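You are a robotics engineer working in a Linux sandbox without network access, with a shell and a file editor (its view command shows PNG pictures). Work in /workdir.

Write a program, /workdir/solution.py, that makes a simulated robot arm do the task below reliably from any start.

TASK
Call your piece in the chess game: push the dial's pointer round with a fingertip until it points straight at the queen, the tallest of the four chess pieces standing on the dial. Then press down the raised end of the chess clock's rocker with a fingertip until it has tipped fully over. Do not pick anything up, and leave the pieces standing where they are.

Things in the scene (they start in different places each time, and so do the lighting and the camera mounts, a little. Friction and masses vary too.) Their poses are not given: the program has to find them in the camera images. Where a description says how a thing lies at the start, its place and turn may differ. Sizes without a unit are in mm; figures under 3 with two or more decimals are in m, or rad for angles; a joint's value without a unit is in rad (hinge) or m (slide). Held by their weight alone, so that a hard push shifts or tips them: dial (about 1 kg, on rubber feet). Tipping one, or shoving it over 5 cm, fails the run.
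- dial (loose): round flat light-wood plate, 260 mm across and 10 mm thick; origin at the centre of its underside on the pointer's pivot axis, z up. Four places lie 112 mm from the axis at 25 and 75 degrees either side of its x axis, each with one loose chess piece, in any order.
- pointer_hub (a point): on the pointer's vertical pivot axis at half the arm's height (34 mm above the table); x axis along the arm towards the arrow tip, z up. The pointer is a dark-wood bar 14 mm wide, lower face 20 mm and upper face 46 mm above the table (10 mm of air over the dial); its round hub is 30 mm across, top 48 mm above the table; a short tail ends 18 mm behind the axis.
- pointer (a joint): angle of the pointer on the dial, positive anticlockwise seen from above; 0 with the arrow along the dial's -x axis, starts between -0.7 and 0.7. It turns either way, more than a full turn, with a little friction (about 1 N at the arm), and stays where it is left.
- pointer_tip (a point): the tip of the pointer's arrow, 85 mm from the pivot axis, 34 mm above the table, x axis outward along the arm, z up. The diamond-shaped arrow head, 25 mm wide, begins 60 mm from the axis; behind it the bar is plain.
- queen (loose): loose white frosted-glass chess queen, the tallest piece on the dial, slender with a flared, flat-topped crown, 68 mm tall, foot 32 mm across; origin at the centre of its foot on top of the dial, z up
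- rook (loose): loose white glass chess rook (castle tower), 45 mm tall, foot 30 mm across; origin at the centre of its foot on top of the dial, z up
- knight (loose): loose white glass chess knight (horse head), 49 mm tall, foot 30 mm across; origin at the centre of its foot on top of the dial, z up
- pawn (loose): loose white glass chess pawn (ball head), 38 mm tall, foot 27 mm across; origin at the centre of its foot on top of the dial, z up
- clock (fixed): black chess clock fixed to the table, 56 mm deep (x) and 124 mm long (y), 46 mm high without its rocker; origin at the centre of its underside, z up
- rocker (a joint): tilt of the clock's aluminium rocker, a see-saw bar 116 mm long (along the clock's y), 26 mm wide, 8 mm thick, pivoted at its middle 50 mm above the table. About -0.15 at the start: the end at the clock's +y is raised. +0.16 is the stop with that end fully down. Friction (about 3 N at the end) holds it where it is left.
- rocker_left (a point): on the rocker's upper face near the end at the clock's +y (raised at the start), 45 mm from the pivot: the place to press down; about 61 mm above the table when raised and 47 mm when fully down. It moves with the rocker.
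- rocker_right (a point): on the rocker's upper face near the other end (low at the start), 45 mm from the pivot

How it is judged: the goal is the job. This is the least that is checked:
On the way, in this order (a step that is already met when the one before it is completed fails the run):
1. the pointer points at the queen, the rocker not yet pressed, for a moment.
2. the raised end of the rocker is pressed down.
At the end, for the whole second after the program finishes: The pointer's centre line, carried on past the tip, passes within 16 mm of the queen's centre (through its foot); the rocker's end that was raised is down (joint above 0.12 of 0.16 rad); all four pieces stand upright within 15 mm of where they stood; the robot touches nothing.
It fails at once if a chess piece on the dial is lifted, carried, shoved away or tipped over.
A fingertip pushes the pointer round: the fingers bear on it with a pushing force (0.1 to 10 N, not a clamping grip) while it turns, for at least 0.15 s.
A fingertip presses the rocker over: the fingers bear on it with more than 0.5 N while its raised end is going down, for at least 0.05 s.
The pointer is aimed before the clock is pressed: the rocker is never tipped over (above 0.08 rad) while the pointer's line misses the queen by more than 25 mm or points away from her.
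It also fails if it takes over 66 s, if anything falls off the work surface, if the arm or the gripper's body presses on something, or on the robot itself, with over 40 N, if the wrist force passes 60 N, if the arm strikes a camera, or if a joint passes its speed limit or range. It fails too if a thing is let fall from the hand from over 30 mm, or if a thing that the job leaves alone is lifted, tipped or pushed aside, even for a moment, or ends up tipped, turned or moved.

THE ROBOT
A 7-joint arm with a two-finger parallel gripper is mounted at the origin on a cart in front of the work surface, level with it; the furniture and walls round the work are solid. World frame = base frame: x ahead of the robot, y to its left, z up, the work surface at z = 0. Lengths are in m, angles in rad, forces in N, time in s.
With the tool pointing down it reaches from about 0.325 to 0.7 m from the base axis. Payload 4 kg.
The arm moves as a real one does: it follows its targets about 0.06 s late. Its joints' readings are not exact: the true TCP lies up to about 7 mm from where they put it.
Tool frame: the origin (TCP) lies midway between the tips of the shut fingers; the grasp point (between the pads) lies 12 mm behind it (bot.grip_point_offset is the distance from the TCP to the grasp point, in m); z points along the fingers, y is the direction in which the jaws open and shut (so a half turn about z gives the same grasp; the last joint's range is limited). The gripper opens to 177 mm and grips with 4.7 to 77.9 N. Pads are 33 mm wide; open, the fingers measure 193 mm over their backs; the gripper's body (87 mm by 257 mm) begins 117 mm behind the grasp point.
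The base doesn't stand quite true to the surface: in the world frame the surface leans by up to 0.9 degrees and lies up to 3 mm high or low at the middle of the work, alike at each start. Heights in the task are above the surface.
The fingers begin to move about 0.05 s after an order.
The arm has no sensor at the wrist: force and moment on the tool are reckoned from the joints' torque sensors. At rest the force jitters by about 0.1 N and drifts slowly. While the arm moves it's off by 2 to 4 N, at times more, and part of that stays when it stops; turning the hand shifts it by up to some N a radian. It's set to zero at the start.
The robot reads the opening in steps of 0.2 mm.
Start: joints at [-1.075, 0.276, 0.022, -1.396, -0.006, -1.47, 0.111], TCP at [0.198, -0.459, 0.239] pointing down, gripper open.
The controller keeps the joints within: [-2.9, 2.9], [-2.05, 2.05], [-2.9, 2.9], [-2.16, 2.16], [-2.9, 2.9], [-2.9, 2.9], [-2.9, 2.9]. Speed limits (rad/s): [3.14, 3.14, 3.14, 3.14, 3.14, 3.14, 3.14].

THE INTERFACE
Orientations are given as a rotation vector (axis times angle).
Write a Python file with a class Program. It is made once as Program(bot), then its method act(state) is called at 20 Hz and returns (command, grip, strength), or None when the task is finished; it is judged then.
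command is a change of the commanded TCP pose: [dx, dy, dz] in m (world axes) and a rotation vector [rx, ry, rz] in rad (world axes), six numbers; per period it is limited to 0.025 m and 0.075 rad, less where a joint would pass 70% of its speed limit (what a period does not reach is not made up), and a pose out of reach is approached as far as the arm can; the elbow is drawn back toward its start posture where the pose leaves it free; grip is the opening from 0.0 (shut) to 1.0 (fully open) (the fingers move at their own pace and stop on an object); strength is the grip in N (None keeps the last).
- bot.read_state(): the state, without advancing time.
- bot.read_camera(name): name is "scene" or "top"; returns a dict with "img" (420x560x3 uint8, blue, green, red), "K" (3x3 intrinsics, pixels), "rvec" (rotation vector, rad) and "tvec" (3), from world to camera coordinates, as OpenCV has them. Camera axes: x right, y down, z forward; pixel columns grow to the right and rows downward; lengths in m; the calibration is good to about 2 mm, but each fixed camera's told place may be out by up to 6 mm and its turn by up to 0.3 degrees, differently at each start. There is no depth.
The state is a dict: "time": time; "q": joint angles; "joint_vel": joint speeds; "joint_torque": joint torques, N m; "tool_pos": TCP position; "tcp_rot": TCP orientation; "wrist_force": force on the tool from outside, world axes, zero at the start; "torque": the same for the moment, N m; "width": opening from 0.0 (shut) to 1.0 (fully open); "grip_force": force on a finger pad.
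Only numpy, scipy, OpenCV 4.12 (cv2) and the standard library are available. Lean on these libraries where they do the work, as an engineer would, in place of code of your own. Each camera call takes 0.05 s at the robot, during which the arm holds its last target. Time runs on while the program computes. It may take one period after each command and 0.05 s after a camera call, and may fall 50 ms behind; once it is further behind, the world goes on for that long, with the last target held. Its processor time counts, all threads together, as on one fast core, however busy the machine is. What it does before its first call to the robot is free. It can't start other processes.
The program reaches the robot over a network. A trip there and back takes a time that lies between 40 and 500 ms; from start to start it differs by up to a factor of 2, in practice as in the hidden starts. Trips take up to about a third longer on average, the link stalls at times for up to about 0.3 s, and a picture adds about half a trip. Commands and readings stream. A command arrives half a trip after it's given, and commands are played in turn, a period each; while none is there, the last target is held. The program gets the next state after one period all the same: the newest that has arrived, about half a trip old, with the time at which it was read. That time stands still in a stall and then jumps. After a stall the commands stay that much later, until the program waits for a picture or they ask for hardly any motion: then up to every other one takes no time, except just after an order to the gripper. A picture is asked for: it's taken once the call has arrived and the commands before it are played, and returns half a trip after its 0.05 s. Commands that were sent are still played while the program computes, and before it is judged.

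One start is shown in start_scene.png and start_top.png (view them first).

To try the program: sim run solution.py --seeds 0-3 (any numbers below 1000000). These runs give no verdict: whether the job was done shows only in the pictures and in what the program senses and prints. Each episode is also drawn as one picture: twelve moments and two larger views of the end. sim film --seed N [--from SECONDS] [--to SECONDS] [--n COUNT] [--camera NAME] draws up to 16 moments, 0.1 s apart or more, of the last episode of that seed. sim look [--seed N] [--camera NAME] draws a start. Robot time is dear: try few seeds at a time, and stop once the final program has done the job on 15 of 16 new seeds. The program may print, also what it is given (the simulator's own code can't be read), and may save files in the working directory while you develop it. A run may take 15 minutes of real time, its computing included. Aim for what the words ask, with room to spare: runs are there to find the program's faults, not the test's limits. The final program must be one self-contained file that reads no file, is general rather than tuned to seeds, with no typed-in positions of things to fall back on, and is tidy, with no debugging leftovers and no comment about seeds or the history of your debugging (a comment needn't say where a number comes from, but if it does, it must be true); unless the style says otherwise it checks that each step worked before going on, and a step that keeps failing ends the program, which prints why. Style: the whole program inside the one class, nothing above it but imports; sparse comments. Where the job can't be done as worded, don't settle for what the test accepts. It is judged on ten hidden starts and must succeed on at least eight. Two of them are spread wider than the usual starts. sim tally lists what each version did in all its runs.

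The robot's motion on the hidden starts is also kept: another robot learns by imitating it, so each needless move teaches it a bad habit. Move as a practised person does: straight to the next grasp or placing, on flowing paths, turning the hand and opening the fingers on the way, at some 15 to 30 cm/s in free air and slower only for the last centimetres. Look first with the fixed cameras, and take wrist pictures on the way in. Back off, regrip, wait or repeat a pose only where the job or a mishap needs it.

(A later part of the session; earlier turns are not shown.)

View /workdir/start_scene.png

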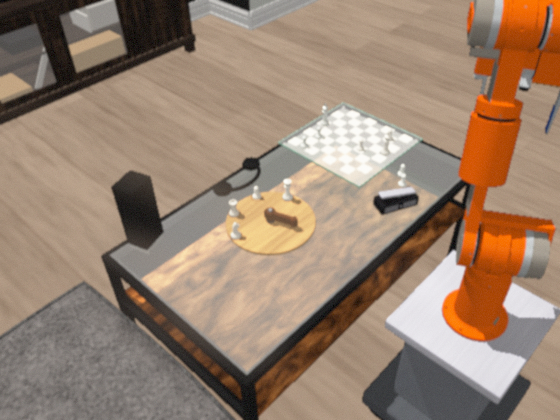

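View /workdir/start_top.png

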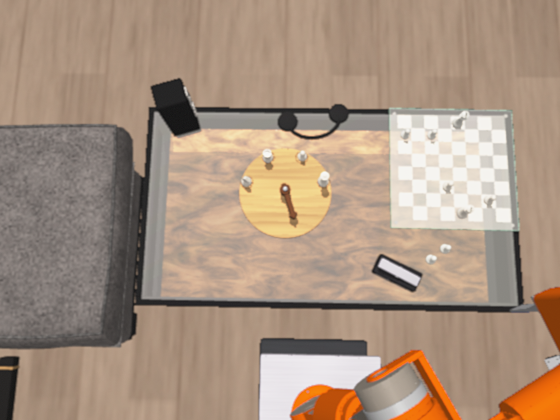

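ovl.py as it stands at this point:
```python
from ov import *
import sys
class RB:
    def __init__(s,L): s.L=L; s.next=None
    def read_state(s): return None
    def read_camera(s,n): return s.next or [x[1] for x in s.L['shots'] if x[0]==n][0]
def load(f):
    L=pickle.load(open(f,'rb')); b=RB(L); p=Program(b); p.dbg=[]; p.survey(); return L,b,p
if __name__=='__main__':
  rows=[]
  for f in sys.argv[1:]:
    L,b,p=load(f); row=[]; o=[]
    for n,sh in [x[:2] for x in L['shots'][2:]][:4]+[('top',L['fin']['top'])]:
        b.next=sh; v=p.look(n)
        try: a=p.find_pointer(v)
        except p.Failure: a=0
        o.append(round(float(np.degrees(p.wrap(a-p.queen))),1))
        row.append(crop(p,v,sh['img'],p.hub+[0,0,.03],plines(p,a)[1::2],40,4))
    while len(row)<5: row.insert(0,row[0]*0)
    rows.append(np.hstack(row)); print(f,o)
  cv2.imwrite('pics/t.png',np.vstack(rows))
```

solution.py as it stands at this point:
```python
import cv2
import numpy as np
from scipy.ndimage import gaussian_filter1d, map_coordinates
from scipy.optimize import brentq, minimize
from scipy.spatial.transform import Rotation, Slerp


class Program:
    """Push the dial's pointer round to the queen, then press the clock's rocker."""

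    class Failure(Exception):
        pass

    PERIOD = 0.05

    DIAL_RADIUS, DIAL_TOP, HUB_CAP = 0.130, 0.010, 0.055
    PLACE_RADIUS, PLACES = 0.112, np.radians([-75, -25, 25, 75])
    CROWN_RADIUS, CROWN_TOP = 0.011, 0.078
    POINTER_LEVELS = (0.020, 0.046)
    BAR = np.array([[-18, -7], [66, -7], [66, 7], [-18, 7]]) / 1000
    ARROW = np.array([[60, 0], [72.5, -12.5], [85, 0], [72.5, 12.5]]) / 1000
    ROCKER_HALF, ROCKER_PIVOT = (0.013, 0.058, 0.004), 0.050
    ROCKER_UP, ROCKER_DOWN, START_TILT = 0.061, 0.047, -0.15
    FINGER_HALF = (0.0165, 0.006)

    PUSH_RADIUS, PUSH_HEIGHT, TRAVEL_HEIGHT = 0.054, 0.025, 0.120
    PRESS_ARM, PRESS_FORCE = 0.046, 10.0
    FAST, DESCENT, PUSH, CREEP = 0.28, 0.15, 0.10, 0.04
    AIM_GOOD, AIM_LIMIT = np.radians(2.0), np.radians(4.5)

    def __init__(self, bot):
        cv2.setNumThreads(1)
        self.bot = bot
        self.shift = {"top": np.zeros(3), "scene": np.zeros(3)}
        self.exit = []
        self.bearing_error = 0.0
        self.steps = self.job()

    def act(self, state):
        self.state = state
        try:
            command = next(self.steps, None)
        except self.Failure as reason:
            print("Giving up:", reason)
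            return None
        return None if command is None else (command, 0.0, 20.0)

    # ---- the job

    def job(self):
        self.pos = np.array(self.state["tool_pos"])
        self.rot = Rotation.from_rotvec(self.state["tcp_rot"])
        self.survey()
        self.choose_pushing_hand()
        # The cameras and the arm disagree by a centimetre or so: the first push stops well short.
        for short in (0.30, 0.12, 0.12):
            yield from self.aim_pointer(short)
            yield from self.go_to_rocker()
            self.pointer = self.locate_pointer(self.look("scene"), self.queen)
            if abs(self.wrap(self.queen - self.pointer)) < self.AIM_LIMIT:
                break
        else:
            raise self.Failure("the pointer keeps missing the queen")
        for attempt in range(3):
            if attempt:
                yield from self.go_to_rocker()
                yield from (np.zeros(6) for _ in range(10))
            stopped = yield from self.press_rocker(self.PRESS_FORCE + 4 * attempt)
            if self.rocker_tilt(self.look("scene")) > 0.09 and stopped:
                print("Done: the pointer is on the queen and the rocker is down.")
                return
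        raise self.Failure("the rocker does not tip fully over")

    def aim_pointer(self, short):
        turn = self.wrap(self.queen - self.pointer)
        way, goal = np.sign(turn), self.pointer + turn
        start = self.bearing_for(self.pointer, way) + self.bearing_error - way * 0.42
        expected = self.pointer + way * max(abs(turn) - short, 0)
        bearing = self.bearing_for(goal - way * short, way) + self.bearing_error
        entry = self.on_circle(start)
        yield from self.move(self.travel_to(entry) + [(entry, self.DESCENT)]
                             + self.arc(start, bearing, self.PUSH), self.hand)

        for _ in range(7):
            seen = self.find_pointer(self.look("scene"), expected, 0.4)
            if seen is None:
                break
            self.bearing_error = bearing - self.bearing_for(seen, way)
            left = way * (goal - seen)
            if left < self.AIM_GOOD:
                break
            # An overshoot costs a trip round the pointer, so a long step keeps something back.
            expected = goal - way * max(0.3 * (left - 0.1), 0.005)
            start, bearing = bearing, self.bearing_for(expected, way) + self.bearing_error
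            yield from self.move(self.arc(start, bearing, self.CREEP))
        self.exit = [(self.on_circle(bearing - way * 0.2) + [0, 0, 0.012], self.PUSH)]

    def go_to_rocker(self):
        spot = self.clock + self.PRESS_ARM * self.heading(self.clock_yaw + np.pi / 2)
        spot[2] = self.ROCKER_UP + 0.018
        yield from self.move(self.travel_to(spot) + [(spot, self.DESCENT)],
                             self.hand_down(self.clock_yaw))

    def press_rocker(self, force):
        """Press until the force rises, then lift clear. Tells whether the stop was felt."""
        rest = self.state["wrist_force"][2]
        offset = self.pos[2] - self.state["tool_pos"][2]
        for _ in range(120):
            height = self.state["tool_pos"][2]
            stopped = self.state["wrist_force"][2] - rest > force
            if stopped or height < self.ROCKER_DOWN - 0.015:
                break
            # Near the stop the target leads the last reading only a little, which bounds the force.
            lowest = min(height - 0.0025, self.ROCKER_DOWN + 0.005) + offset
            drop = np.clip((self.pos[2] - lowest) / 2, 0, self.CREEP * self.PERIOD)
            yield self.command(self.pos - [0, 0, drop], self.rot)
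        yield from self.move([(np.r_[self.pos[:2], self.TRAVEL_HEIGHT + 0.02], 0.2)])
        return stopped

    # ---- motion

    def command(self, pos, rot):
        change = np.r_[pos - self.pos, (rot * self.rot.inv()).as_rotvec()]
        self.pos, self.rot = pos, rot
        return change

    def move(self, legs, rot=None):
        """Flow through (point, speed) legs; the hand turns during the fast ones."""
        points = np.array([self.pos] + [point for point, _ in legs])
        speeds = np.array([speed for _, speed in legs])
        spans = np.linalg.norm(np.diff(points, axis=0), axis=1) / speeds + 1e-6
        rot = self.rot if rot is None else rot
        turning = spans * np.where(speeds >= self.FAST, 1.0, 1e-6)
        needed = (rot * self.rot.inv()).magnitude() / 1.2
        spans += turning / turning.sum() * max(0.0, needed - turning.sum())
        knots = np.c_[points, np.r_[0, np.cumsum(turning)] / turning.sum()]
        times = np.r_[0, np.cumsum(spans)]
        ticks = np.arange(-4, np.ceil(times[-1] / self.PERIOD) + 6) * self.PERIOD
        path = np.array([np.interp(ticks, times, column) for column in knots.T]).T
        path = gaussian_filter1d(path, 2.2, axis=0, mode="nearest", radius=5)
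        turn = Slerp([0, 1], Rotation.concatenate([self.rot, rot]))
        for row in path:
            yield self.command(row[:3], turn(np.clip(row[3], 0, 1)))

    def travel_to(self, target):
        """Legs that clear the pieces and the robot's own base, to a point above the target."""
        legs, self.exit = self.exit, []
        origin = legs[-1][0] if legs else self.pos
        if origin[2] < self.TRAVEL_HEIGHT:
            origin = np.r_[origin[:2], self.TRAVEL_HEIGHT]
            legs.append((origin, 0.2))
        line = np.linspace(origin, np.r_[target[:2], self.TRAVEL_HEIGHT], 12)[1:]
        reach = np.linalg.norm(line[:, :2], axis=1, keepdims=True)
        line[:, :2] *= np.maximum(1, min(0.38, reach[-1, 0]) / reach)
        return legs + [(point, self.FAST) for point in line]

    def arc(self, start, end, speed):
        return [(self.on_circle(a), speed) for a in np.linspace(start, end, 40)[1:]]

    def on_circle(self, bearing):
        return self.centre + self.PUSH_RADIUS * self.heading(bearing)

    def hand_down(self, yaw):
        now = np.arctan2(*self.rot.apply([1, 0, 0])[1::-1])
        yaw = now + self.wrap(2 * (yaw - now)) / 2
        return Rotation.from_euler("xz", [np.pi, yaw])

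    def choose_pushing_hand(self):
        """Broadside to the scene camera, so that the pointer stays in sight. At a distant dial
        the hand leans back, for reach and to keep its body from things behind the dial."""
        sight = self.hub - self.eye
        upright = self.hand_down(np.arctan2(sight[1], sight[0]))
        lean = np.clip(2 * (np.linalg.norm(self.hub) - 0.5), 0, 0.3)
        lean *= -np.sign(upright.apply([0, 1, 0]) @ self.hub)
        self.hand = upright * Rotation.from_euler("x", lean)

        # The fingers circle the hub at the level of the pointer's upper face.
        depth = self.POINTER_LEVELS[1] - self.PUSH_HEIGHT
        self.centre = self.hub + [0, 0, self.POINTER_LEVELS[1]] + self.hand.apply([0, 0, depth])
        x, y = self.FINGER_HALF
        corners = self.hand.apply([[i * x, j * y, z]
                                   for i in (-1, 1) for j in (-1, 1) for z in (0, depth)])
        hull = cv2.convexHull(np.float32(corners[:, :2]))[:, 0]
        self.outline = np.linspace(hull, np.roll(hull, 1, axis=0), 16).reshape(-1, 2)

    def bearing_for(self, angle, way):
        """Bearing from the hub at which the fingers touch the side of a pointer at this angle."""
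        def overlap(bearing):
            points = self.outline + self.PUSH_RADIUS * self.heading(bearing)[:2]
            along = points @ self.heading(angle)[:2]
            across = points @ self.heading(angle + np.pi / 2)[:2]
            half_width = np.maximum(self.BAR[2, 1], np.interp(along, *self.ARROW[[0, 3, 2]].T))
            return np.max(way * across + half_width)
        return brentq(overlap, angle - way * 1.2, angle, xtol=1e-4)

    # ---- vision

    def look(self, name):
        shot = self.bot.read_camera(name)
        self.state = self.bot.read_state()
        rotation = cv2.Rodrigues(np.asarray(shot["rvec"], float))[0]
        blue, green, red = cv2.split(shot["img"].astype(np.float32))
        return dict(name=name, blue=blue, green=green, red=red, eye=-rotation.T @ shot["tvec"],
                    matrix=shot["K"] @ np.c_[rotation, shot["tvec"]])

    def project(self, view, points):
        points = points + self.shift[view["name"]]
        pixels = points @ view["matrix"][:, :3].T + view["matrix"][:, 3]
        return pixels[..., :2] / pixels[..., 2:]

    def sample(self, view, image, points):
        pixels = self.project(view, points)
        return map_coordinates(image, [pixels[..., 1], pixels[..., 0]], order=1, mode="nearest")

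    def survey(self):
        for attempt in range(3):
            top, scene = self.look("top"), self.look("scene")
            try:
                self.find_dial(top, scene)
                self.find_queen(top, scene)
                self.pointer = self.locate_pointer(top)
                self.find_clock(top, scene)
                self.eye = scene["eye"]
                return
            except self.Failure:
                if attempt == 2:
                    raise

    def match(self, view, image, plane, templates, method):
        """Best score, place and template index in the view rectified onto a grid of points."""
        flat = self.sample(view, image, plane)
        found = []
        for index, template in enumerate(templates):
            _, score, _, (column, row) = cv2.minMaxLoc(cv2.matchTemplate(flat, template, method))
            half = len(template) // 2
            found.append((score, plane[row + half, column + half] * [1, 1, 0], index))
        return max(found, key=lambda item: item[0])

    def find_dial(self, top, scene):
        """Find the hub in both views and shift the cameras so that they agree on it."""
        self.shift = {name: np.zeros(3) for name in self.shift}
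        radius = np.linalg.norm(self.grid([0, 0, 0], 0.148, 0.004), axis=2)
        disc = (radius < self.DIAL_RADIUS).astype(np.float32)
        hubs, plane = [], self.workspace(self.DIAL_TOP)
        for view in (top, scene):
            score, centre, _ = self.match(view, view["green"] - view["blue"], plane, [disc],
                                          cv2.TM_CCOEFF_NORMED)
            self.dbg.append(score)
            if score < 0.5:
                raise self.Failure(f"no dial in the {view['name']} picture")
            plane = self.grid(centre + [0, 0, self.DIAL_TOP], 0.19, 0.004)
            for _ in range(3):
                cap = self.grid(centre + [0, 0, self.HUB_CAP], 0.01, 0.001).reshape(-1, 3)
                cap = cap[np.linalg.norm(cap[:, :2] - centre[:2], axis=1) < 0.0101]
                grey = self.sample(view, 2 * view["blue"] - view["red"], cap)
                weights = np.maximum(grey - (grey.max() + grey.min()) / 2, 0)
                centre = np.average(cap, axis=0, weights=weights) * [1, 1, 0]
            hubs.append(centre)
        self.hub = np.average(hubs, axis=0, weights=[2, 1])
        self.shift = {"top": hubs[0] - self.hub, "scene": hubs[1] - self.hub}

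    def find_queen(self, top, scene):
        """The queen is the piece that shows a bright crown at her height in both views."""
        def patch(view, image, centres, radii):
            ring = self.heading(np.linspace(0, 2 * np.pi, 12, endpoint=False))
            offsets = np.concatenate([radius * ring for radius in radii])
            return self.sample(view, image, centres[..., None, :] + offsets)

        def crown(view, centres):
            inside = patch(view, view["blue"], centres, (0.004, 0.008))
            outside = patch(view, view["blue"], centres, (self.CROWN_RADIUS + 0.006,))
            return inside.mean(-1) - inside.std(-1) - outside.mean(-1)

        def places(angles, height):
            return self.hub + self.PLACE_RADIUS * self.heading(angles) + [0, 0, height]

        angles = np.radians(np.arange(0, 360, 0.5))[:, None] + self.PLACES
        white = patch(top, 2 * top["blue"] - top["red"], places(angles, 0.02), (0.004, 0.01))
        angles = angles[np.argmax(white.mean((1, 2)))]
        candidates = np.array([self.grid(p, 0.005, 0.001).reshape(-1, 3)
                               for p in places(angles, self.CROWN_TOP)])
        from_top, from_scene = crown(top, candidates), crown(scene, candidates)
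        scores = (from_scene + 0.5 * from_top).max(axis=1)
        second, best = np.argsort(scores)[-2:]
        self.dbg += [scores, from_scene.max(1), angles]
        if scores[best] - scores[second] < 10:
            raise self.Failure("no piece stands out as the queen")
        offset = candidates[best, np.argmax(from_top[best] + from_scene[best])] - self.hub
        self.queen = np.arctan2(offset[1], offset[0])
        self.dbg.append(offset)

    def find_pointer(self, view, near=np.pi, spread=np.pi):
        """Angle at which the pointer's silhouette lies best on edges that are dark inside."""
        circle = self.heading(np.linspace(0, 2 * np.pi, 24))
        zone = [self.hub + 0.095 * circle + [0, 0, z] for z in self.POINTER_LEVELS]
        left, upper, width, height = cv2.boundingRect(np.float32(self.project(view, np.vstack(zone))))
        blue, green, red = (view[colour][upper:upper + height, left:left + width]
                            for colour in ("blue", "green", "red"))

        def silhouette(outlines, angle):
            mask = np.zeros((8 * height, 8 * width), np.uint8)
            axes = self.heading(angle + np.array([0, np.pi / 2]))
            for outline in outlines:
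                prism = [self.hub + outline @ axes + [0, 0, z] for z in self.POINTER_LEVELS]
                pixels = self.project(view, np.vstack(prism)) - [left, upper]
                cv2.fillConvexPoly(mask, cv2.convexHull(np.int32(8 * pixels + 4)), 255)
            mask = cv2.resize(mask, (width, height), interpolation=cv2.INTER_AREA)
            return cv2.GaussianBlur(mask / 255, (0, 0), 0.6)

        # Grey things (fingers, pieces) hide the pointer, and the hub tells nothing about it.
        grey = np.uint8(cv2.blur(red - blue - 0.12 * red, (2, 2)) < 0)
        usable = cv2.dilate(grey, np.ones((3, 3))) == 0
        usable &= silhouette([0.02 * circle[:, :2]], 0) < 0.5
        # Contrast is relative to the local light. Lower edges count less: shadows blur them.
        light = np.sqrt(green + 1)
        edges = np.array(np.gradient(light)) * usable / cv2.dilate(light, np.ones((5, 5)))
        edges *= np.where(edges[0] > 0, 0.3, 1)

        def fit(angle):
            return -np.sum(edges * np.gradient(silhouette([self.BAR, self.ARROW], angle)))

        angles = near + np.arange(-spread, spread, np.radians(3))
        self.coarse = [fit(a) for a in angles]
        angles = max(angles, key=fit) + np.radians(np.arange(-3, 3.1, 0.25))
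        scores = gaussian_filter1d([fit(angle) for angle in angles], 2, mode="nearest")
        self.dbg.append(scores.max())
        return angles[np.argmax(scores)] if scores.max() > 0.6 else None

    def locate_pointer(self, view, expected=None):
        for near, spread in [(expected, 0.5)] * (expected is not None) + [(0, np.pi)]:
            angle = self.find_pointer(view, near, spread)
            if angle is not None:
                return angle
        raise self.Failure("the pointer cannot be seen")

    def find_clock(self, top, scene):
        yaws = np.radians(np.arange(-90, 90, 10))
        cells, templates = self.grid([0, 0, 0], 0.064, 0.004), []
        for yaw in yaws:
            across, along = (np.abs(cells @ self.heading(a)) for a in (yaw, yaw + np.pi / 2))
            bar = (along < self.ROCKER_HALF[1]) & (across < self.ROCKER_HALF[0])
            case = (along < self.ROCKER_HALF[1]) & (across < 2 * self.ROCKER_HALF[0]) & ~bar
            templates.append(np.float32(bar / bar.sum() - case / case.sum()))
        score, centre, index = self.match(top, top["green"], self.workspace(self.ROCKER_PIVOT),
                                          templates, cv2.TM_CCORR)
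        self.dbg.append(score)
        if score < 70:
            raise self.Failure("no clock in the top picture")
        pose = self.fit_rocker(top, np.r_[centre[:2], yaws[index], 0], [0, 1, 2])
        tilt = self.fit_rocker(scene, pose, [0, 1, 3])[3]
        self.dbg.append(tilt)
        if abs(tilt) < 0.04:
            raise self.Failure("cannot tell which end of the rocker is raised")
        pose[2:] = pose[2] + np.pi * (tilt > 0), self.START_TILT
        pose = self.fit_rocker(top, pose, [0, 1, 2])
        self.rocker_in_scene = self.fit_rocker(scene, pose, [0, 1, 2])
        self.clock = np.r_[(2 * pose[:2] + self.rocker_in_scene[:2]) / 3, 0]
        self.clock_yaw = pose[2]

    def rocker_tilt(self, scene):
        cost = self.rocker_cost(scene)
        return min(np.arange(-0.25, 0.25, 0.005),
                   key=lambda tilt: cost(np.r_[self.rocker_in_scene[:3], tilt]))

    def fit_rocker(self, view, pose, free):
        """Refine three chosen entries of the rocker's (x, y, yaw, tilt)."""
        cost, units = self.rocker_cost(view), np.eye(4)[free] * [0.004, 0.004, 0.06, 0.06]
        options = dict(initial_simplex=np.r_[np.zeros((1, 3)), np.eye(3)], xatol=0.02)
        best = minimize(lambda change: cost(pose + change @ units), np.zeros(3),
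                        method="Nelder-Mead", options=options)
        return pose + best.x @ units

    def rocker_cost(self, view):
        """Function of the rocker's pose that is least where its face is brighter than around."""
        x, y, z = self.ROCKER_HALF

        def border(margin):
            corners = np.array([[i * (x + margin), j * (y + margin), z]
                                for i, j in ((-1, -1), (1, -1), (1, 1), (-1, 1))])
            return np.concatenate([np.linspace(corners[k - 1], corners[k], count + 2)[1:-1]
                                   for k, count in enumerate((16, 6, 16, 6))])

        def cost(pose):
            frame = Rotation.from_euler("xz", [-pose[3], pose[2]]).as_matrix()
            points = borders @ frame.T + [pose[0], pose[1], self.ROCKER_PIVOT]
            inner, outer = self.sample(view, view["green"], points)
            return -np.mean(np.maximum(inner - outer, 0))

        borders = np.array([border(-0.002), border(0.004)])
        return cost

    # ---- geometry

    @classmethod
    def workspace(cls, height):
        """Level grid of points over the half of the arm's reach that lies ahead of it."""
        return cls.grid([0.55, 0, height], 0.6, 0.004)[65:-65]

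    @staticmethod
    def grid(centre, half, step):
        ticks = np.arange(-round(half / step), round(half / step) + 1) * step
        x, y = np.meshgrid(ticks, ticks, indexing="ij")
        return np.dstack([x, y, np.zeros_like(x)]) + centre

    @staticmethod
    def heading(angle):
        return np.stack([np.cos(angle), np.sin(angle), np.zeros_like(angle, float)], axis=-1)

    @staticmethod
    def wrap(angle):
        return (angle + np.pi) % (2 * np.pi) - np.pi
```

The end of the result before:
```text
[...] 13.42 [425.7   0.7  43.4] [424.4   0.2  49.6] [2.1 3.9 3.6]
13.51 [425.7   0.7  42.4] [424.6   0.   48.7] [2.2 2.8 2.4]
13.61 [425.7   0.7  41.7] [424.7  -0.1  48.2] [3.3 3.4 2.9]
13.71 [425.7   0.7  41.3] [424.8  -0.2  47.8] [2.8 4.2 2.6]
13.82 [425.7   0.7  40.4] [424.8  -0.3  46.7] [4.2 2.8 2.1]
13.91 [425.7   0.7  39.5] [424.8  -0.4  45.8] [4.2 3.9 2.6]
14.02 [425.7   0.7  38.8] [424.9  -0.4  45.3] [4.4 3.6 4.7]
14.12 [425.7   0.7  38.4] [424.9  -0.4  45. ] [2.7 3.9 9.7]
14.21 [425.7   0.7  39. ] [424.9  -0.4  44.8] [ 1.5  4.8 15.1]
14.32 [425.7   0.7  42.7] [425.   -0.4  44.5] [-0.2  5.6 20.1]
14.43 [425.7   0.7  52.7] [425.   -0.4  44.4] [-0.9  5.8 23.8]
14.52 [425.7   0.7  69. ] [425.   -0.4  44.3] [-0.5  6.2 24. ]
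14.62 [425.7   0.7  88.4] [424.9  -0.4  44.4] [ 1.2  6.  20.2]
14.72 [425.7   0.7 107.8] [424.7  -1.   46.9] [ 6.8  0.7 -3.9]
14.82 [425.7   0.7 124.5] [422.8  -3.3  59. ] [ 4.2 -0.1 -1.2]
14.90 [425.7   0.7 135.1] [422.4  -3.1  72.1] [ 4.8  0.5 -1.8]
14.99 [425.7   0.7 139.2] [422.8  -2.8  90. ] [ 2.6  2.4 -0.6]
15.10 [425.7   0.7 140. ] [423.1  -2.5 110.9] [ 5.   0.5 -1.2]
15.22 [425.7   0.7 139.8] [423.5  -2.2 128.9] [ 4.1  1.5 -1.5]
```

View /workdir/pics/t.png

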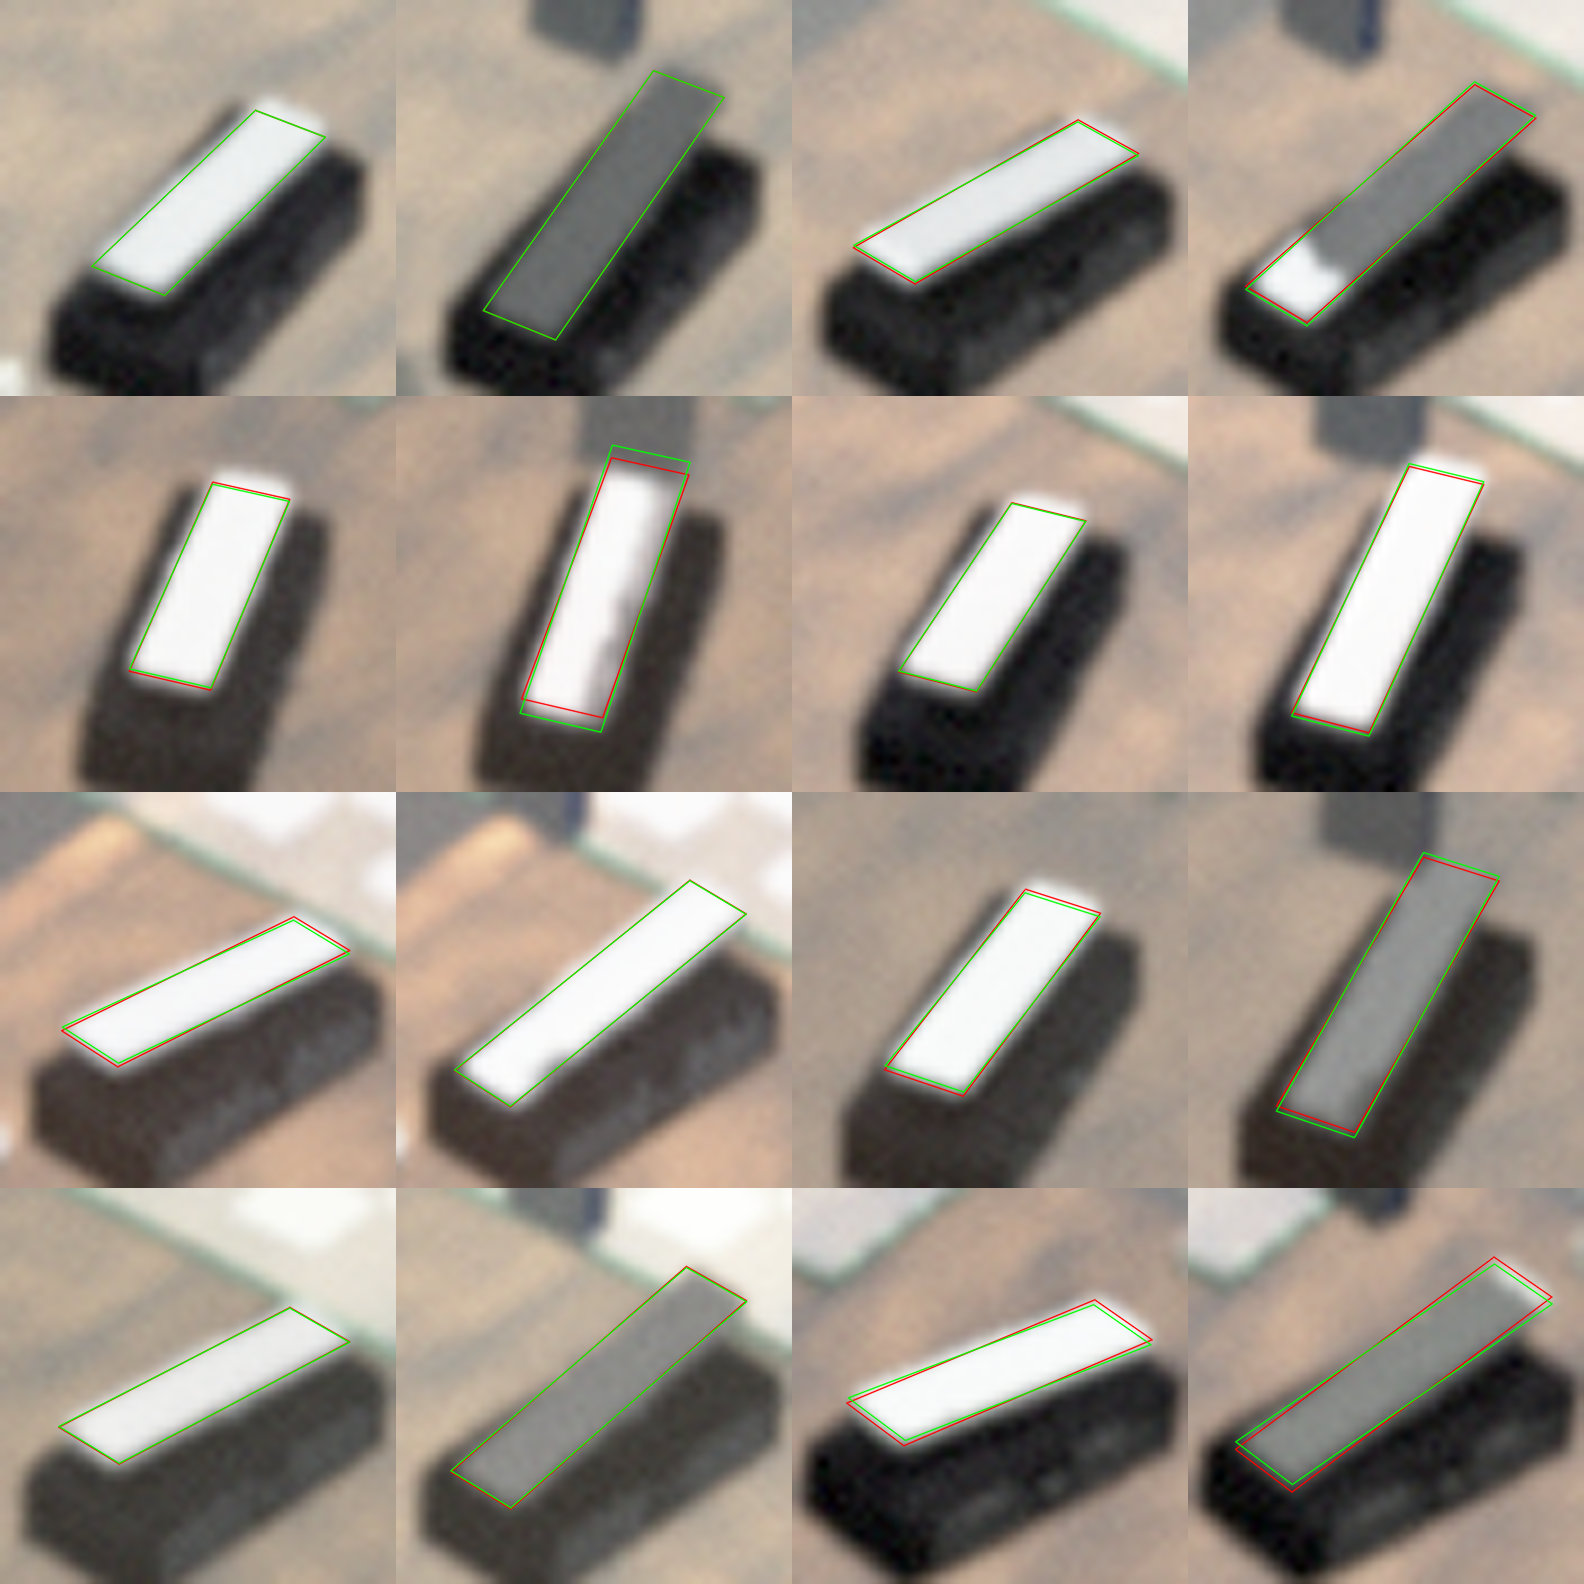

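```bash
cd /workdir; python3 - <<'E'
import re
s=open('solution.py').read()
def rep(a,b):
    global s
    assert s.count(a)==1,a
    s=s.replace(a,b)
def between(a,b,new):
    global s
    i=s.index(a); j=s.index(b,i); s=s[:i]+new+s[j:]
s=re.sub(r"^ *self\.(dbg|coarse).*\n","",s,flags=re.M)
rep("self.TRAVEL_HEIGHT + 0.02], 0.2)","self.CHECK_HEIGHT], self.LIFT)")
rep("legs.append((origin, 0.2))","legs.append((origin, self.LIFT))")
rep("PUSH_RADIUS, PUSH_HEIGHT, TRAVEL_HEIGHT = 0.054, 0.025, 0.120","PUSH_RADIUS, PUSH_HEIGHT = 0.054, 0.025\n    TRAVEL_HEIGHT, CHECK_HEIGHT = 0.120, 0.175")
rep("FAST, DESCENT, PUSH, CREEP = 0.28, 0.15","FAST, LIFT, DESCENT, PUSH, CREEP = 0.28, 0.22, 0.15")
rep("magnitude() / 1.2","magnitude() / 1.1")
rep("(0.30, 0.12, 0.12)","(0.30, 0.12, 0.12, 0.12)")
rep("> 0.09 and stopped","> 0.07 and stopped")
rep("""            seen = self.find_pointer(self.look("scene"), expected, 0.4)
            if seen is None:
""","""            seen, score = self.find_pointer(self.look("scene"), expected, 0.4)
            if score < self.POINTER_SEEN:
""")
rep("view, near=np.pi, spread=np.pi):","view, near, spread):")
rep("Angle at which the pointer's silhouette lies best on edges that are dark inside.","Angle and score of the pointer silhouette that lies best on edges with a dark inside.")
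rep("angles[np.argmax(scores)] if scores.max() > 0.6 else None","angles[np.argmax(scores)], scores.max()")
between("    def locate_pointer","    def find_clock",'''    def locate_pointer(self, view, expected=None):
        if expected is not None:
            angle, score = self.find_pointer(view, expected, 0.5)
            if score > 2 * self.POINTER_SEEN:
                return angle
        angle, score = self.find_pointer(view, 0, np.pi)
        if score < self.POINTER_SEEN:
            raise self.Failure("the pointer cannot be seen")
        return angle

''')
rep("np.radians(4.5)\n","np.radians(4.5)\n    POINTER_SEEN = 0.6\n")
rep("""        left, upper, width, height = cv2.boundingRect(np.float32(self.project(view, np.vstack(zone))))
""","""        zone = np.float32(self.project(view, np.vstack(zone)))
        left, upper, width, height = cv2.boundingRect(zone)
""")
rep("yield from (np.zeros(6) for _ in range(10))","yield from (np.zeros(6) for _ in range(10))  # the press needs readings at rest")
rep("Level grid of points over the half of the arm's reach that lies ahead of it.","Level grid of points over the area ahead of the robot.")
open('solution.py','w').write(s)
s=open('wrap.txt').read()
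between("        print('t=","        return r","        print('t=%.1f %s err %.1f score %.1f' % (self.state['time'], view['name'], np.degrees(self.wrap(r[0] - self.queen)), r[1]))\n")
open('wrap.txt','w').write(s)
E
cat solution.py; python3 -c "
from ovl import *
L,b,p=load('logs/144109.pkl'); print(p.pointer,p.clock)" && mv logs/* old && cat solution.py wrap.txt > dev.py && sim run dev.py --seeds 100-107 | grep -v -e printed -e drawn
```

```text
import cv2
import numpy as np
from scipy.ndimage import gaussian_filter1d, map_coordinates
from scipy.optimize import brentq, minimize
from scipy.spatial.transform import Rotation, Slerp


class Program:
    """Push the dial's pointer round to the queen, then press the clock's rocker."""

    class Failure(Exception):
        pass

    PERIOD = 0.05

    DIAL_RADIUS, DIAL_TOP, HUB_CAP = 0.130, 0.010, 0.055
    PLACE_RADIUS, PLACES = 0.112, np.radians([-75, -25, 25, 75])
    CROWN_RADIUS, CROWN_TOP = 0.011, 0.078
    POINTER_LEVELS = (0.020, 0.046)
    BAR = np.array([[-18, -7], [66, -7], [66, 7], [-18, 7]]) / 1000
    ARROW = np.array([[60, 0], [72.5, -12.5], [85, 0], [72.5, 12.5]]) / 1000
    ROCKER_HALF, ROCKER_PIVOT = (0.013, 0.058, 0.004), 0.050
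    ROCKER_UP, ROCKER_DOWN, START_TILT = 0.061, 0.047, -0.15
    FINGER_HALF = (0.0165, 0.006)

    PUSH_RADIUS, PUSH_HEIGHT = 0.054, 0.025
    TRAVEL_HEIGHT, CHECK_HEIGHT = 0.120, 0.175
    PRESS_ARM, PRESS_FORCE = 0.046, 10.0
    FAST, LIFT, DESCENT, PUSH, CREEP = 0.28, 0.22, 0.15, 0.10, 0.04
    AIM_GOOD, AIM_LIMIT = np.radians(2.0), np.radians(4.5)
    POINTER_SEEN = 0.6

    def __init__(self, bot):
        cv2.setNumThreads(1)
        self.bot = bot
        self.shift = {"top": np.zeros(3), "scene": np.zeros(3)}
        self.exit = []
        self.bearing_error = 0.0
        self.steps = self.job()

    def act(self, state):
        self.state = state
        try:
            command = next(self.steps, None)
        except self.Failure as reason:
            print("Giving up:", reason)
            return None
        return None if command is None else (command, 0.0, 20.0)

    # ---- the job

    def job(self):
        self.pos = np.array(self.state["tool_pos"])
        self.rot = Rotation.from_rotvec(self.state["tcp_rot"])
        self.survey()
        self.choose_pushing_hand()
        # The cameras and the arm disagree by a centimetre or so: the first push stops well short.
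        for short in (0.30, 0.12, 0.12, 0.12):
            yield from self.aim_pointer(short)
            yield from self.go_to_rocker()
            self.pointer = self.locate_pointer(self.look("scene"), self.queen)
            if abs(self.wrap(self.queen - self.pointer)) < self.AIM_LIMIT:
                break
        else:
            raise self.Failure("the pointer keeps missing the queen")
        for attempt in range(3):
            if attempt:
                yield from self.go_to_rocker()
                yield from (np.zeros(6) for _ in range(10))  # the press needs readings at rest
            stopped = yield from self.press_rocker(self.PRESS_FORCE + 4 * attempt)
            if self.rocker_tilt(self.look("scene")) > 0.07 and stopped:
                print("Done: the pointer is on the queen and the rocker is down.")
                return
        raise self.Failure("the rocker does not tip fully over")

    def aim_pointer(self, short):
        turn = self.wrap(self.queen - self.pointer)
        way, goal = np.sign(turn), self.pointer + turn
        start = self.bearing_for(self.pointer, way) + self.bearing_error - way * 0.42
        expected = self.pointer + way * max(abs(turn) - short, 0)
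        bearing = self.bearing_for(goal - way * short, way) + self.bearing_error
        entry = self.on_circle(start)
        yield from self.move(self.travel_to(entry) + [(entry, self.DESCENT)]
                             + self.arc(start, bearing, self.PUSH), self.hand)

        for _ in range(7):
            seen, score = self.find_pointer(self.look("scene"), expected, 0.4)
            if score < self.POINTER_SEEN:
                break
            self.bearing_error = bearing - self.bearing_for(seen, way)
            left = way * (goal - seen)
            if left < self.AIM_GOOD:
                break
            # An overshoot costs a trip round the pointer, so a long step keeps something back.
            expected = goal - way * max(0.3 * (left - 0.1), 0.005)
            start, bearing = bearing, self.bearing_for(expected, way) + self.bearing_error
            yield from self.move(self.arc(start, bearing, self.CREEP))
        self.exit = [(self.on_circle(bearing - way * 0.2) + [0, 0, 0.012], self.PUSH)]

    def go_to_rocker(self):
        spot = self.clock + self.PRESS_ARM * self.heading(self.clock_yaw + np.pi / 2)
        spot[2] = self.ROCKER_UP + 0.018
        yield from self.move(self.travel_to(spot) + [(spot, self.DESCENT)],
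                             self.hand_down(self.clock_yaw))

    def press_rocker(self, force):
        """Press until the force rises, then lift clear. Tells whether the stop was felt."""
        rest = self.state["wrist_force"][2]
        offset = self.pos[2] - self.state["tool_pos"][2]
        for _ in range(120):
            height = self.state["tool_pos"][2]
            stopped = self.state["wrist_force"][2] - rest > force
            if stopped or height < self.ROCKER_DOWN - 0.015:
                break
            # Near the stop the target leads the last reading only a little, which bounds the force.
            lowest = min(height - 0.0025, self.ROCKER_DOWN + 0.005) + offset
            drop = np.clip((self.pos[2] - lowest) / 2, 0, self.CREEP * self.PERIOD)
            yield self.command(self.pos - [0, 0, drop], self.rot)
        yield from self.move([(np.r_[self.pos[:2], self.CHECK_HEIGHT], self.LIFT)])
        return stopped

    # ---- motion

    def command(self, pos, rot):
        change = np.r_[pos - self.pos, (rot * self.rot.inv()).as_rotvec()]
        self.pos, self.rot = pos, rot
        return change

    def move(self, legs, rot=None):
        """Flow through (point, speed) legs; the hand turns during the fast ones."""
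        points = np.array([self.pos] + [point for point, _ in legs])
        speeds = np.array([speed for _, speed in legs])
        spans = np.linalg.norm(np.diff(points, axis=0), axis=1) / speeds + 1e-6
        rot = self.rot if rot is None else rot
        turning = spans * np.where(speeds >= self.FAST, 1.0, 1e-6)
        needed = (rot * self.rot.inv()).magnitude() / 1.1
        spans += turning / turning.sum() * max(0.0, needed - turning.sum())
        knots = np.c_[points, np.r_[0, np.cumsum(turning)] / turning.sum()]
        times = np.r_[0, np.cumsum(spans)]
        ticks = np.arange(-4, np.ceil(times[-1] / self.PERIOD) + 6) * self.PERIOD
        path = np.array([np.interp(ticks, times, column) for column in knots.T]).T
        path = gaussian_filter1d(path, 2.2, axis=0, mode="nearest", radius=5)
        turn = Slerp([0, 1], Rotation.concatenate([self.rot, rot]))
        for row in path:
            yield self.command(row[:3], turn(np.clip(row[3], 0, 1)))

    def travel_to(self, target):
        """Legs that clear the pieces and the robot's own base, to a point above the target."""
        legs, self.exit = self.exit, []
        origin = legs[-1][0] if legs else self.pos
        if origin[2] < self.TRAVEL_HEIGHT:
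            origin = np.r_[origin[:2], self.TRAVEL_HEIGHT]
            legs.append((origin, self.LIFT))
        line = np.linspace(origin, np.r_[target[:2], self.TRAVEL_HEIGHT], 12)[1:]
        reach = np.linalg.norm(line[:, :2], axis=1, keepdims=True)
        line[:, :2] *= np.maximum(1, min(0.38, reach[-1, 0]) / reach)
        return legs + [(point, self.FAST) for point in line]

    def arc(self, start, end, speed):
        return [(self.on_circle(a), speed) for a in np.linspace(start, end, 40)[1:]]

    def on_circle(self, bearing):
        return self.centre + self.PUSH_RADIUS * self.heading(bearing)

    def hand_down(self, yaw):
        now = np.arctan2(*self.rot.apply([1, 0, 0])[1::-1])
        yaw = now + self.wrap(2 * (yaw - now)) / 2
        return Rotation.from_euler("xz", [np.pi, yaw])

    def choose_pushing_hand(self):
        """Broadside to the scene camera, so that the pointer stays in sight. At a distant dial
        the hand leans back, for reach and to keep its body from things behind the dial."""
        sight = self.hub - self.eye
        upright = self.hand_down(np.arctan2(sight[1], sight[0]))
        lean = np.clip(2 * (np.linalg.norm(self.hub) - 0.5), 0, 0.3)
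        lean *= -np.sign(upright.apply([0, 1, 0]) @ self.hub)
        self.hand = upright * Rotation.from_euler("x", lean)

        # The fingers circle the hub at the level of the pointer's upper face.
        depth = self.POINTER_LEVELS[1] - self.PUSH_HEIGHT
        self.centre = self.hub + [0, 0, self.POINTER_LEVELS[1]] + self.hand.apply([0, 0, depth])
        x, y = self.FINGER_HALF
        corners = self.hand.apply([[i * x, j * y, z]
                                   for i in (-1, 1) for j in (-1, 1) for z in (0, depth)])
        hull = cv2.convexHull(np.float32(corners[:, :2]))[:, 0]
        self.outline = np.linspace(hull, np.roll(hull, 1, axis=0), 16).reshape(-1, 2)

    def bearing_for(self, angle, way):
        """Bearing from the hub at which the fingers touch the side of a pointer at this angle."""
        def overlap(bearing):
            points = self.outline + self.PUSH_RADIUS * self.heading(bearing)[:2]
            along = points @ self.heading(angle)[:2]
            across = points @ self.heading(angle + np.pi / 2)[:2]
            half_width = np.maximum(self.BAR[2, 1], np.interp(along, *self.ARROW[[0, 3, 2]].T))
            return np.max(way * across + half_width)
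        return brentq(overlap, angle - way * 1.2, angle, xtol=1e-4)

    # ---- vision

    def look(self, name):
        shot = self.bot.read_camera(name)
        self.state = self.bot.read_state()
        rotation = cv2.Rodrigues(np.asarray(shot["rvec"], float))[0]
        blue, green, red = cv2.split(shot["img"].astype(np.float32))
        return dict(name=name, blue=blue, green=green, red=red, eye=-rotation.T @ shot["tvec"],
                    matrix=shot["K"] @ np.c_[rotation, shot["tvec"]])

    def project(self, view, points):
        points = points + self.shift[view["name"]]
        pixels = points @ view["matrix"][:, :3].T + view["matrix"][:, 3]
        return pixels[..., :2] / pixels[..., 2:]

    def sample(self, view, image, points):
        pixels = self.project(view, points)
        return map_coordinates(image, [pixels[..., 1], pixels[..., 0]], order=1, mode="nearest")

    def survey(self):
        for attempt in range(3):
            top, scene = self.look("top"), self.look("scene")
            try:
                self.find_dial(top, scene)
                self.find_queen(top, scene)
                self.pointer = self.locate_pointer(top)
                self.find_clock(top, scene)
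                self.eye = scene["eye"]
                return
            except self.Failure:
                if attempt == 2:
                    raise

    def match(self, view, image, plane, templates, method):
        """Best score, place and template index in the view rectified onto a grid of points."""
        flat = self.sample(view, image, plane)
        found = []
        for index, template in enumerate(templates):
            _, score, _, (column, row) = cv2.minMaxLoc(cv2.matchTemplate(flat, template, method))
            half = len(template) // 2
            found.append((score, plane[row + half, column + half] * [1, 1, 0], index))
        return max(found, key=lambda item: item[0])

    def find_dial(self, top, scene):
        """Find the hub in both views and shift the cameras so that they agree on it."""
        self.shift = {name: np.zeros(3) for name in self.shift}
        radius = np.linalg.norm(self.grid([0, 0, 0], 0.148, 0.004), axis=2)
        disc = (radius < self.DIAL_RADIUS).astype(np.float32)
        hubs, plane = [], self.workspace(self.DIAL_TOP)
        for view in (top, scene):
            score, centre, _ = self.match(view, view["green"] - view["blue"], plane, [disc],
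                                          cv2.TM_CCOEFF_NORMED)
            if score < 0.5:
                raise self.Failure(f"no dial in the {view['name']} picture")
            plane = self.grid(centre + [0, 0, self.DIAL_TOP], 0.19, 0.004)
            for _ in range(3):
                cap = self.grid(centre + [0, 0, self.HUB_CAP], 0.01, 0.001).reshape(-1, 3)
                cap = cap[np.linalg.norm(cap[:, :2] - centre[:2], axis=1) < 0.0101]
                grey = self.sample(view, 2 * view["blue"] - view["red"], cap)
                weights = np.maximum(grey - (grey.max() + grey.min()) / 2, 0)
                centre = np.average(cap, axis=0, weights=weights) * [1, 1, 0]
            hubs.append(centre)
        self.hub = np.average(hubs, axis=0, weights=[2, 1])
        self.shift = {"top": hubs[0] - self.hub, "scene": hubs[1] - self.hub}

    def find_queen(self, top, scene):
        """The queen is the piece that shows a bright crown at her height in both views."""
        def patch(view, image, centres, radii):
            ring = self.heading(np.linspace(0, 2 * np.pi, 12, endpoint=False))
            offsets = np.concatenate([radius * ring for radius in radii])
            return self.sample(view, image, centres[..., None, :] + offsets)

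        def crown(view, centres):
            inside = patch(view, view["blue"], centres, (0.004, 0.008))
            outside = patch(view, view["blue"], centres, (self.CROWN_RADIUS + 0.006,))
            return inside.mean(-1) - inside.std(-1) - outside.mean(-1)

        def places(angles, height):
            return self.hub + self.PLACE_RADIUS * self.heading(angles) + [0, 0, height]

        angles = np.radians(np.arange(0, 360, 0.5))[:, None] + self.PLACES
        white = patch(top, 2 * top["blue"] - top["red"], places(angles, 0.02), (0.004, 0.01))
        angles = angles[np.argmax(white.mean((1, 2)))]
        candidates = np.array([self.grid(p, 0.005, 0.001).reshape(-1, 3)
                               for p in places(angles, self.CROWN_TOP)])
        from_top, from_scene = crown(top, candidates), crown(scene, candidates)
        scores = (from_scene + 0.5 * from_top).max(axis=1)
        second, best = np.argsort(scores)[-2:]
        if scores[best] - scores[second] < 10:
            raise self.Failure("no piece stands out as the queen")
        offset = candidates[best, np.argmax(from_top[best] + from_scene[best])] - self.hub
        self.queen = np.arctan2(offset[1], offset[0])

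    def find_pointer(self, view, near, spread):
        """Angle and score of the pointer silhouette that lies best on edges with a dark inside."""
        circle = self.heading(np.linspace(0, 2 * np.pi, 24))
        zone = [self.hub + 0.095 * circle + [0, 0, z] for z in self.POINTER_LEVELS]
        zone = np.float32(self.project(view, np.vstack(zone)))
        left, upper, width, height = cv2.boundingRect(zone)
        blue, green, red = (view[colour][upper:upper + height, left:left + width]
                            for colour in ("blue", "green", "red"))

        def silhouette(outlines, angle):
            mask = np.zeros((8 * height, 8 * width), np.uint8)
            axes = self.heading(angle + np.array([0, np.pi / 2]))
            for outline in outlines:
                prism = [self.hub + outline @ axes + [0, 0, z] for z in self.POINTER_LEVELS]
                pixels = self.project(view, np.vstack(prism)) - [left, upper]
                cv2.fillConvexPoly(mask, cv2.convexHull(np.int32(8 * pixels + 4)), 255)
            mask = cv2.resize(mask, (width, height), interpolation=cv2.INTER_AREA)
            return cv2.GaussianBlur(mask / 255, (0, 0), 0.6)

        # Grey things (fingers, pieces) hide the pointer, and the hub tells nothing about it.
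        grey = np.uint8(cv2.blur(red - blue - 0.12 * red, (2, 2)) < 0)
        usable = cv2.dilate(grey, np.ones((3, 3))) == 0
        usable &= silhouette([0.02 * circle[:, :2]], 0) < 0.5
        # Contrast is relative to the local light. Lower edges count less: shadows blur them.
        light = np.sqrt(green + 1)
        edges = np.array(np.gradient(light)) * usable / cv2.dilate(light, np.ones((5, 5)))
        edges *= np.where(edges[0] > 0, 0.3, 1)

        def fit(angle):
            return -np.sum(edges * np.gradient(silhouette([self.BAR, self.ARROW], angle)))

        angles = near + np.arange(-spread, spread, np.radians(3))
        angles = max(angles, key=fit) + np.radians(np.arange(-3, 3.1, 0.25))
        scores = gaussian_filter1d([fit(angle) for angle in angles], 2, mode="nearest")
        return angles[np.argmax(scores)], scores.max()

    def locate_pointer(self, view, expected=None):
        if expected is not None:
            angle, score = self.find_pointer(view, expected, 0.5)
            if score > 2 * self.POINTER_SEEN:
                return angle
        angle, score = self.find_pointer(view, 0, np.pi)
        if score < self.POINTER_SEEN:
            raise self.Failure("the pointer cannot be seen")
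        return angle

    def find_clock(self, top, scene):
        yaws = np.radians(np.arange(-90, 90, 10))
        cells, templates = self.grid([0, 0, 0], 0.064, 0.004), []
        for yaw in yaws:
            across, along = (np.abs(cells @ self.heading(a)) for a in (yaw, yaw + np.pi / 2))
            bar = (along < self.ROCKER_HALF[1]) & (across < self.ROCKER_HALF[0])
            case = (along < self.ROCKER_HALF[1]) & (across < 2 * self.ROCKER_HALF[0]) & ~bar
            templates.append(np.float32(bar / bar.sum() - case / case.sum()))
        score, centre, index = self.match(top, top["green"], self.workspace(self.ROCKER_PIVOT),
                                          templates, cv2.TM_CCORR)
        if score < 70:
            raise self.Failure("no clock in the top picture")
        pose = self.fit_rocker(top, np.r_[centre[:2], yaws[index], 0], [0, 1, 2])
        tilt = self.fit_rocker(scene, pose, [0, 1, 3])[3]
        if abs(tilt) < 0.04:
            raise self.Failure("cannot tell which end of the rocker is raised")
        pose[2:] = pose[2] + np.pi * (tilt > 0), self.START_TILT
        pose = self.fit_rocker(top, pose, [0, 1, 2])
        self.rocker_in_scene = self.fit_rocker(scene, pose, [0, 1, 2])
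        self.clock = np.r_[(2 * pose[:2] + self.rocker_in_scene[:2]) / 3, 0]
        self.clock_yaw = pose[2]

    def rocker_tilt(self, scene):
        cost = self.rocker_cost(scene)
        return min(np.arange(-0.25, 0.25, 0.005),
                   key=lambda tilt: cost(np.r_[self.rocker_in_scene[:3], tilt]))

    def fit_rocker(self, view, pose, free):
        """Refine three chosen entries of the rocker's (x, y, yaw, tilt)."""
        cost, units = self.rocker_cost(view), np.eye(4)[free] * [0.004, 0.004, 0.06, 0.06]
        options = dict(initial_simplex=np.r_[np.zeros((1, 3)), np.eye(3)], xatol=0.02)
        best = minimize(lambda change: cost(pose + change @ units), np.zeros(3),
                        method="Nelder-Mead", options=options)
        return pose + best.x @ units

    def rocker_cost(self, view):
        """Function of the rocker's pose that is least where its face is brighter than around."""
        x, y, z = self.ROCKER_HALF

        def border(margin):
            corners = np.array([[i * (x + margin), j * (y + margin), z]
                                for i, j in ((-1, -1), (1, -1), (1, 1), (-1, 1))])
            return np.concatenate([np.linspace(corners[k - 1], corners[k], count + 2)[1:-1]
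                                   for k, count in enumerate((16, 6, 16, 6))])

        def cost(pose):
            frame = Rotation.from_euler("xz", [-pose[3], pose[2]]).as_matrix()
            points = borders @ frame.T + [pose[0], pose[1], self.ROCKER_PIVOT]
            inner, outer = self.sample(view, view["green"], points)
            return -np.mean(np.maximum(inner - outer, 0))

        borders = np.array([border(-0.002), border(0.004)])
        return cost

    # ---- geometry

    @classmethod
    def workspace(cls, height):
        """Level grid of points over the area ahead of the robot."""
        return cls.grid([0.55, 0, height], 0.6, 0.004)[65:-65]

    @staticmethod
    def grid(centre, half, step):
        ticks = np.arange(-round(half / step), round(half / step) + 1) * step
        x, y = np.meshgrid(ticks, ticks, indexing="ij")
        return np.dstack([x, y, np.zeros_like(x)]) + centre

    @staticmethod
    def heading(angle):
        return np.stack([np.cos(angle), np.sin(angle), np.zeros_like(angle, float)], axis=-1)

    @staticmethod
    def wrap(angle):
        return (angle + np.pi) % (2 * np.pi) - np.pi
2.8885199120505978 [ 0.44474255 -0.04122935  0.        ]
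seed 100: ran (17.53 s, 0.09 s of it while the program computed)
  peaks (forces smoothed over 0.04 s; joint_speed as a share of its limit): {'wrist_N': 21.29, 'joint_speed': 0.43}
    t=0.6 top err -162.7 score 3.1
    t=6.6 scene err -25.4 score 3.1
    t=8.1 scene err -7.6 score 2.5
    t=9.3 scene err 0.5 score 2.4
    t=11.9 scene err 1.4 score 2.7
    tilt 0.150
    Done: the pointer is on the queen and the rocker is down.
    FINAL t=16.1 top err 0.6 score 3.6
    logs/139356.pkl [0.506 0.197 0.   ] -56 [ 0.472 -0.036  0.   ] 0.22
seed 101: ran (17.93 s, 0.09 s of it while the program computed)
  peaks (forces smoothed over 0.04 s; joint_speed as a share of its limit): {'wrist_N': 19.74, 'joint_speed': 0.32}
    t=0.7 top err 169.3 score 4.2
    t=6.7 scene err 15.8 score 1.9
    t=8.0 scene err 2.1 score 1.6
    t=9.2 scene err -1.1 score 1.6
    t=12.0 scene err -0.9 score 2.7
    tilt 0.175
    Done: the pointer is on the queen and the rocker is down.
    FINAL t=16.5 top err -1.9 score 4.8
    logs/133533.pkl [0.616 0.182 0.   ] -19 [ 0.52 -0.08  0.  ] 0.01
seed 102: ran (16.67 s, 0.09 s of it while the program computed)
  peaks (forces smoothed over 0.04 s; joint_speed as a share of its limit): {'wrist_N': 24.03, 'joint_speed': 0.33}
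    t=0.4 top err -94.2 score 3.2
    t=5.9 scene err -21.1 score 2.1
    t=7.1 scene err -5.0 score 2.3
    t=8.0 scene err -0.7 score 2.3
    t=10.7 scene err -0.4 score 3.9
    tilt 0.120
    Done: the pointer is on the queen and the rocker is down.
    FINAL t=15.3 top err -1.2 score 3.7
    logs/148947.pkl [0.603 0.249 0.   ] -89 [0.453 0.062 0.   ] 0.45
seed 103: ran (15.12 s, 0.08 s of it while the program computed)
  peaks (forces smoothed over 0.04 s; joint_speed as a share of its limit): {'wrist_N': 23.35, 'joint_speed': 0.41}
    t=0.5 top err -76.7 score 4.7
    t=5.2 scene err -24.4 score 2.0
    t=6.8 scene err -2.5 score 1.1
    t=7.7 scene err -0.2 score 1.1
    t=9.9 scene err -0.1 score 1.9
    tilt 0.205
    Done: the pointer is on the queen and the rocker is down.
    FINAL t=13.7 top err -0.2 score 5.3
    logs/108533.pkl [0.543 0.117 0.   ] -51 [ 0.418 -0.069  0.   ] -0.1
seed 104: ran (15.75 s, 0.08 s of it while the program computed)
  peaks (forces smoothed over 0.04 s; joint_speed as a share of its limit): {'wrist_N': 19.12, 'joint_speed': 0.34}
    t=0.6 top err 119.6 score 4.0
    t=6.0 scene err 27.8 score 2.9
    t=7.5 scene err 0.9 score 2.6
    t=10.0 scene err 1.4 score 4.0
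    tilt 0.170
    Done: the pointer is on the queen and the rocker is down.
    FINAL t=14.4 top err 1.3 score 3.9
    logs/71006.pkl [0.555 0.254 0.   ] 50 [0.525 0.024 0.   ] -0.11
seed 105: ran (16.15 s, 0.09 s of it while the program computed)
  peaks (forces smoothed over 0.04 s; joint_speed as a share of its limit): {'wrist_N': 20.7, 'joint_speed': 0.52}
    t=0.4 top err 128.6 score 4.3
    t=5.7 scene err 17.3 score 3.0
    t=6.8 scene err 3.0 score 3.1
    t=7.6 scene err 0.6 score 3.1
    t=10.1 scene err 1.1 score 3.8
    tilt 0.155
    Done: the pointer is on the queen and the rocker is down.
    FINAL t=14.8 top err 0.3 score 4.6
    logs/151536.pkl [0.522 0.18  0.   ] 76 [ 0.501 -0.058  0.   ] 0.19
seed 106: ran (16.46 s, 0.09 s of it while the program computed)
  peaks (forces smoothed over 0.04 s; joint_speed as a share of its limit): {'wrist_N': 19.78, 'joint_speed': 0.36}
    t=0.4 top err -110.9 score 3.3
    t=6.2 scene err -20.6 score 2.1
    t=7.3 scene err -6.9 score 2.3
    t=8.3 scene err 0.5 score 2.4
    t=11.0 scene err 0.1 score 3.3
    tilt 0.095
    Done: the pointer is on the queen and the rocker is down.
    FINAL t=15.1 top err -2.9 score 0.9
    logs/89482.pkl [0.605 0.22  0.   ] -77 [0.51  0.007 0.   ] 0.52
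seed 107: ran (15.82 s, 0.08 s of it while the program computed)
  peaks (forces smoothed over 0.04 s; joint_speed as a share of its limit): {'wrist_N': 19.6, 'joint_speed': 0.47}
    t=0.5 top err -152.2 score 4.0
    t=6.3 scene err -31.9 score 2.2
    t=7.5 scene err -5.8 score 3.0
    t=8.4 scene err 2.0 score 2.6
    t=10.7 scene err 1.4 score 3.3
    tilt 0.165
    Done: the pointer is on the queen and the rocker is down.
    FINAL t=14.5 top err 0.6 score 3.9
    logs/77572.pkl [0.513 0.175 0.   ] -10 [ 0.569 -0.078  0.   ] -0.05
8 run
```

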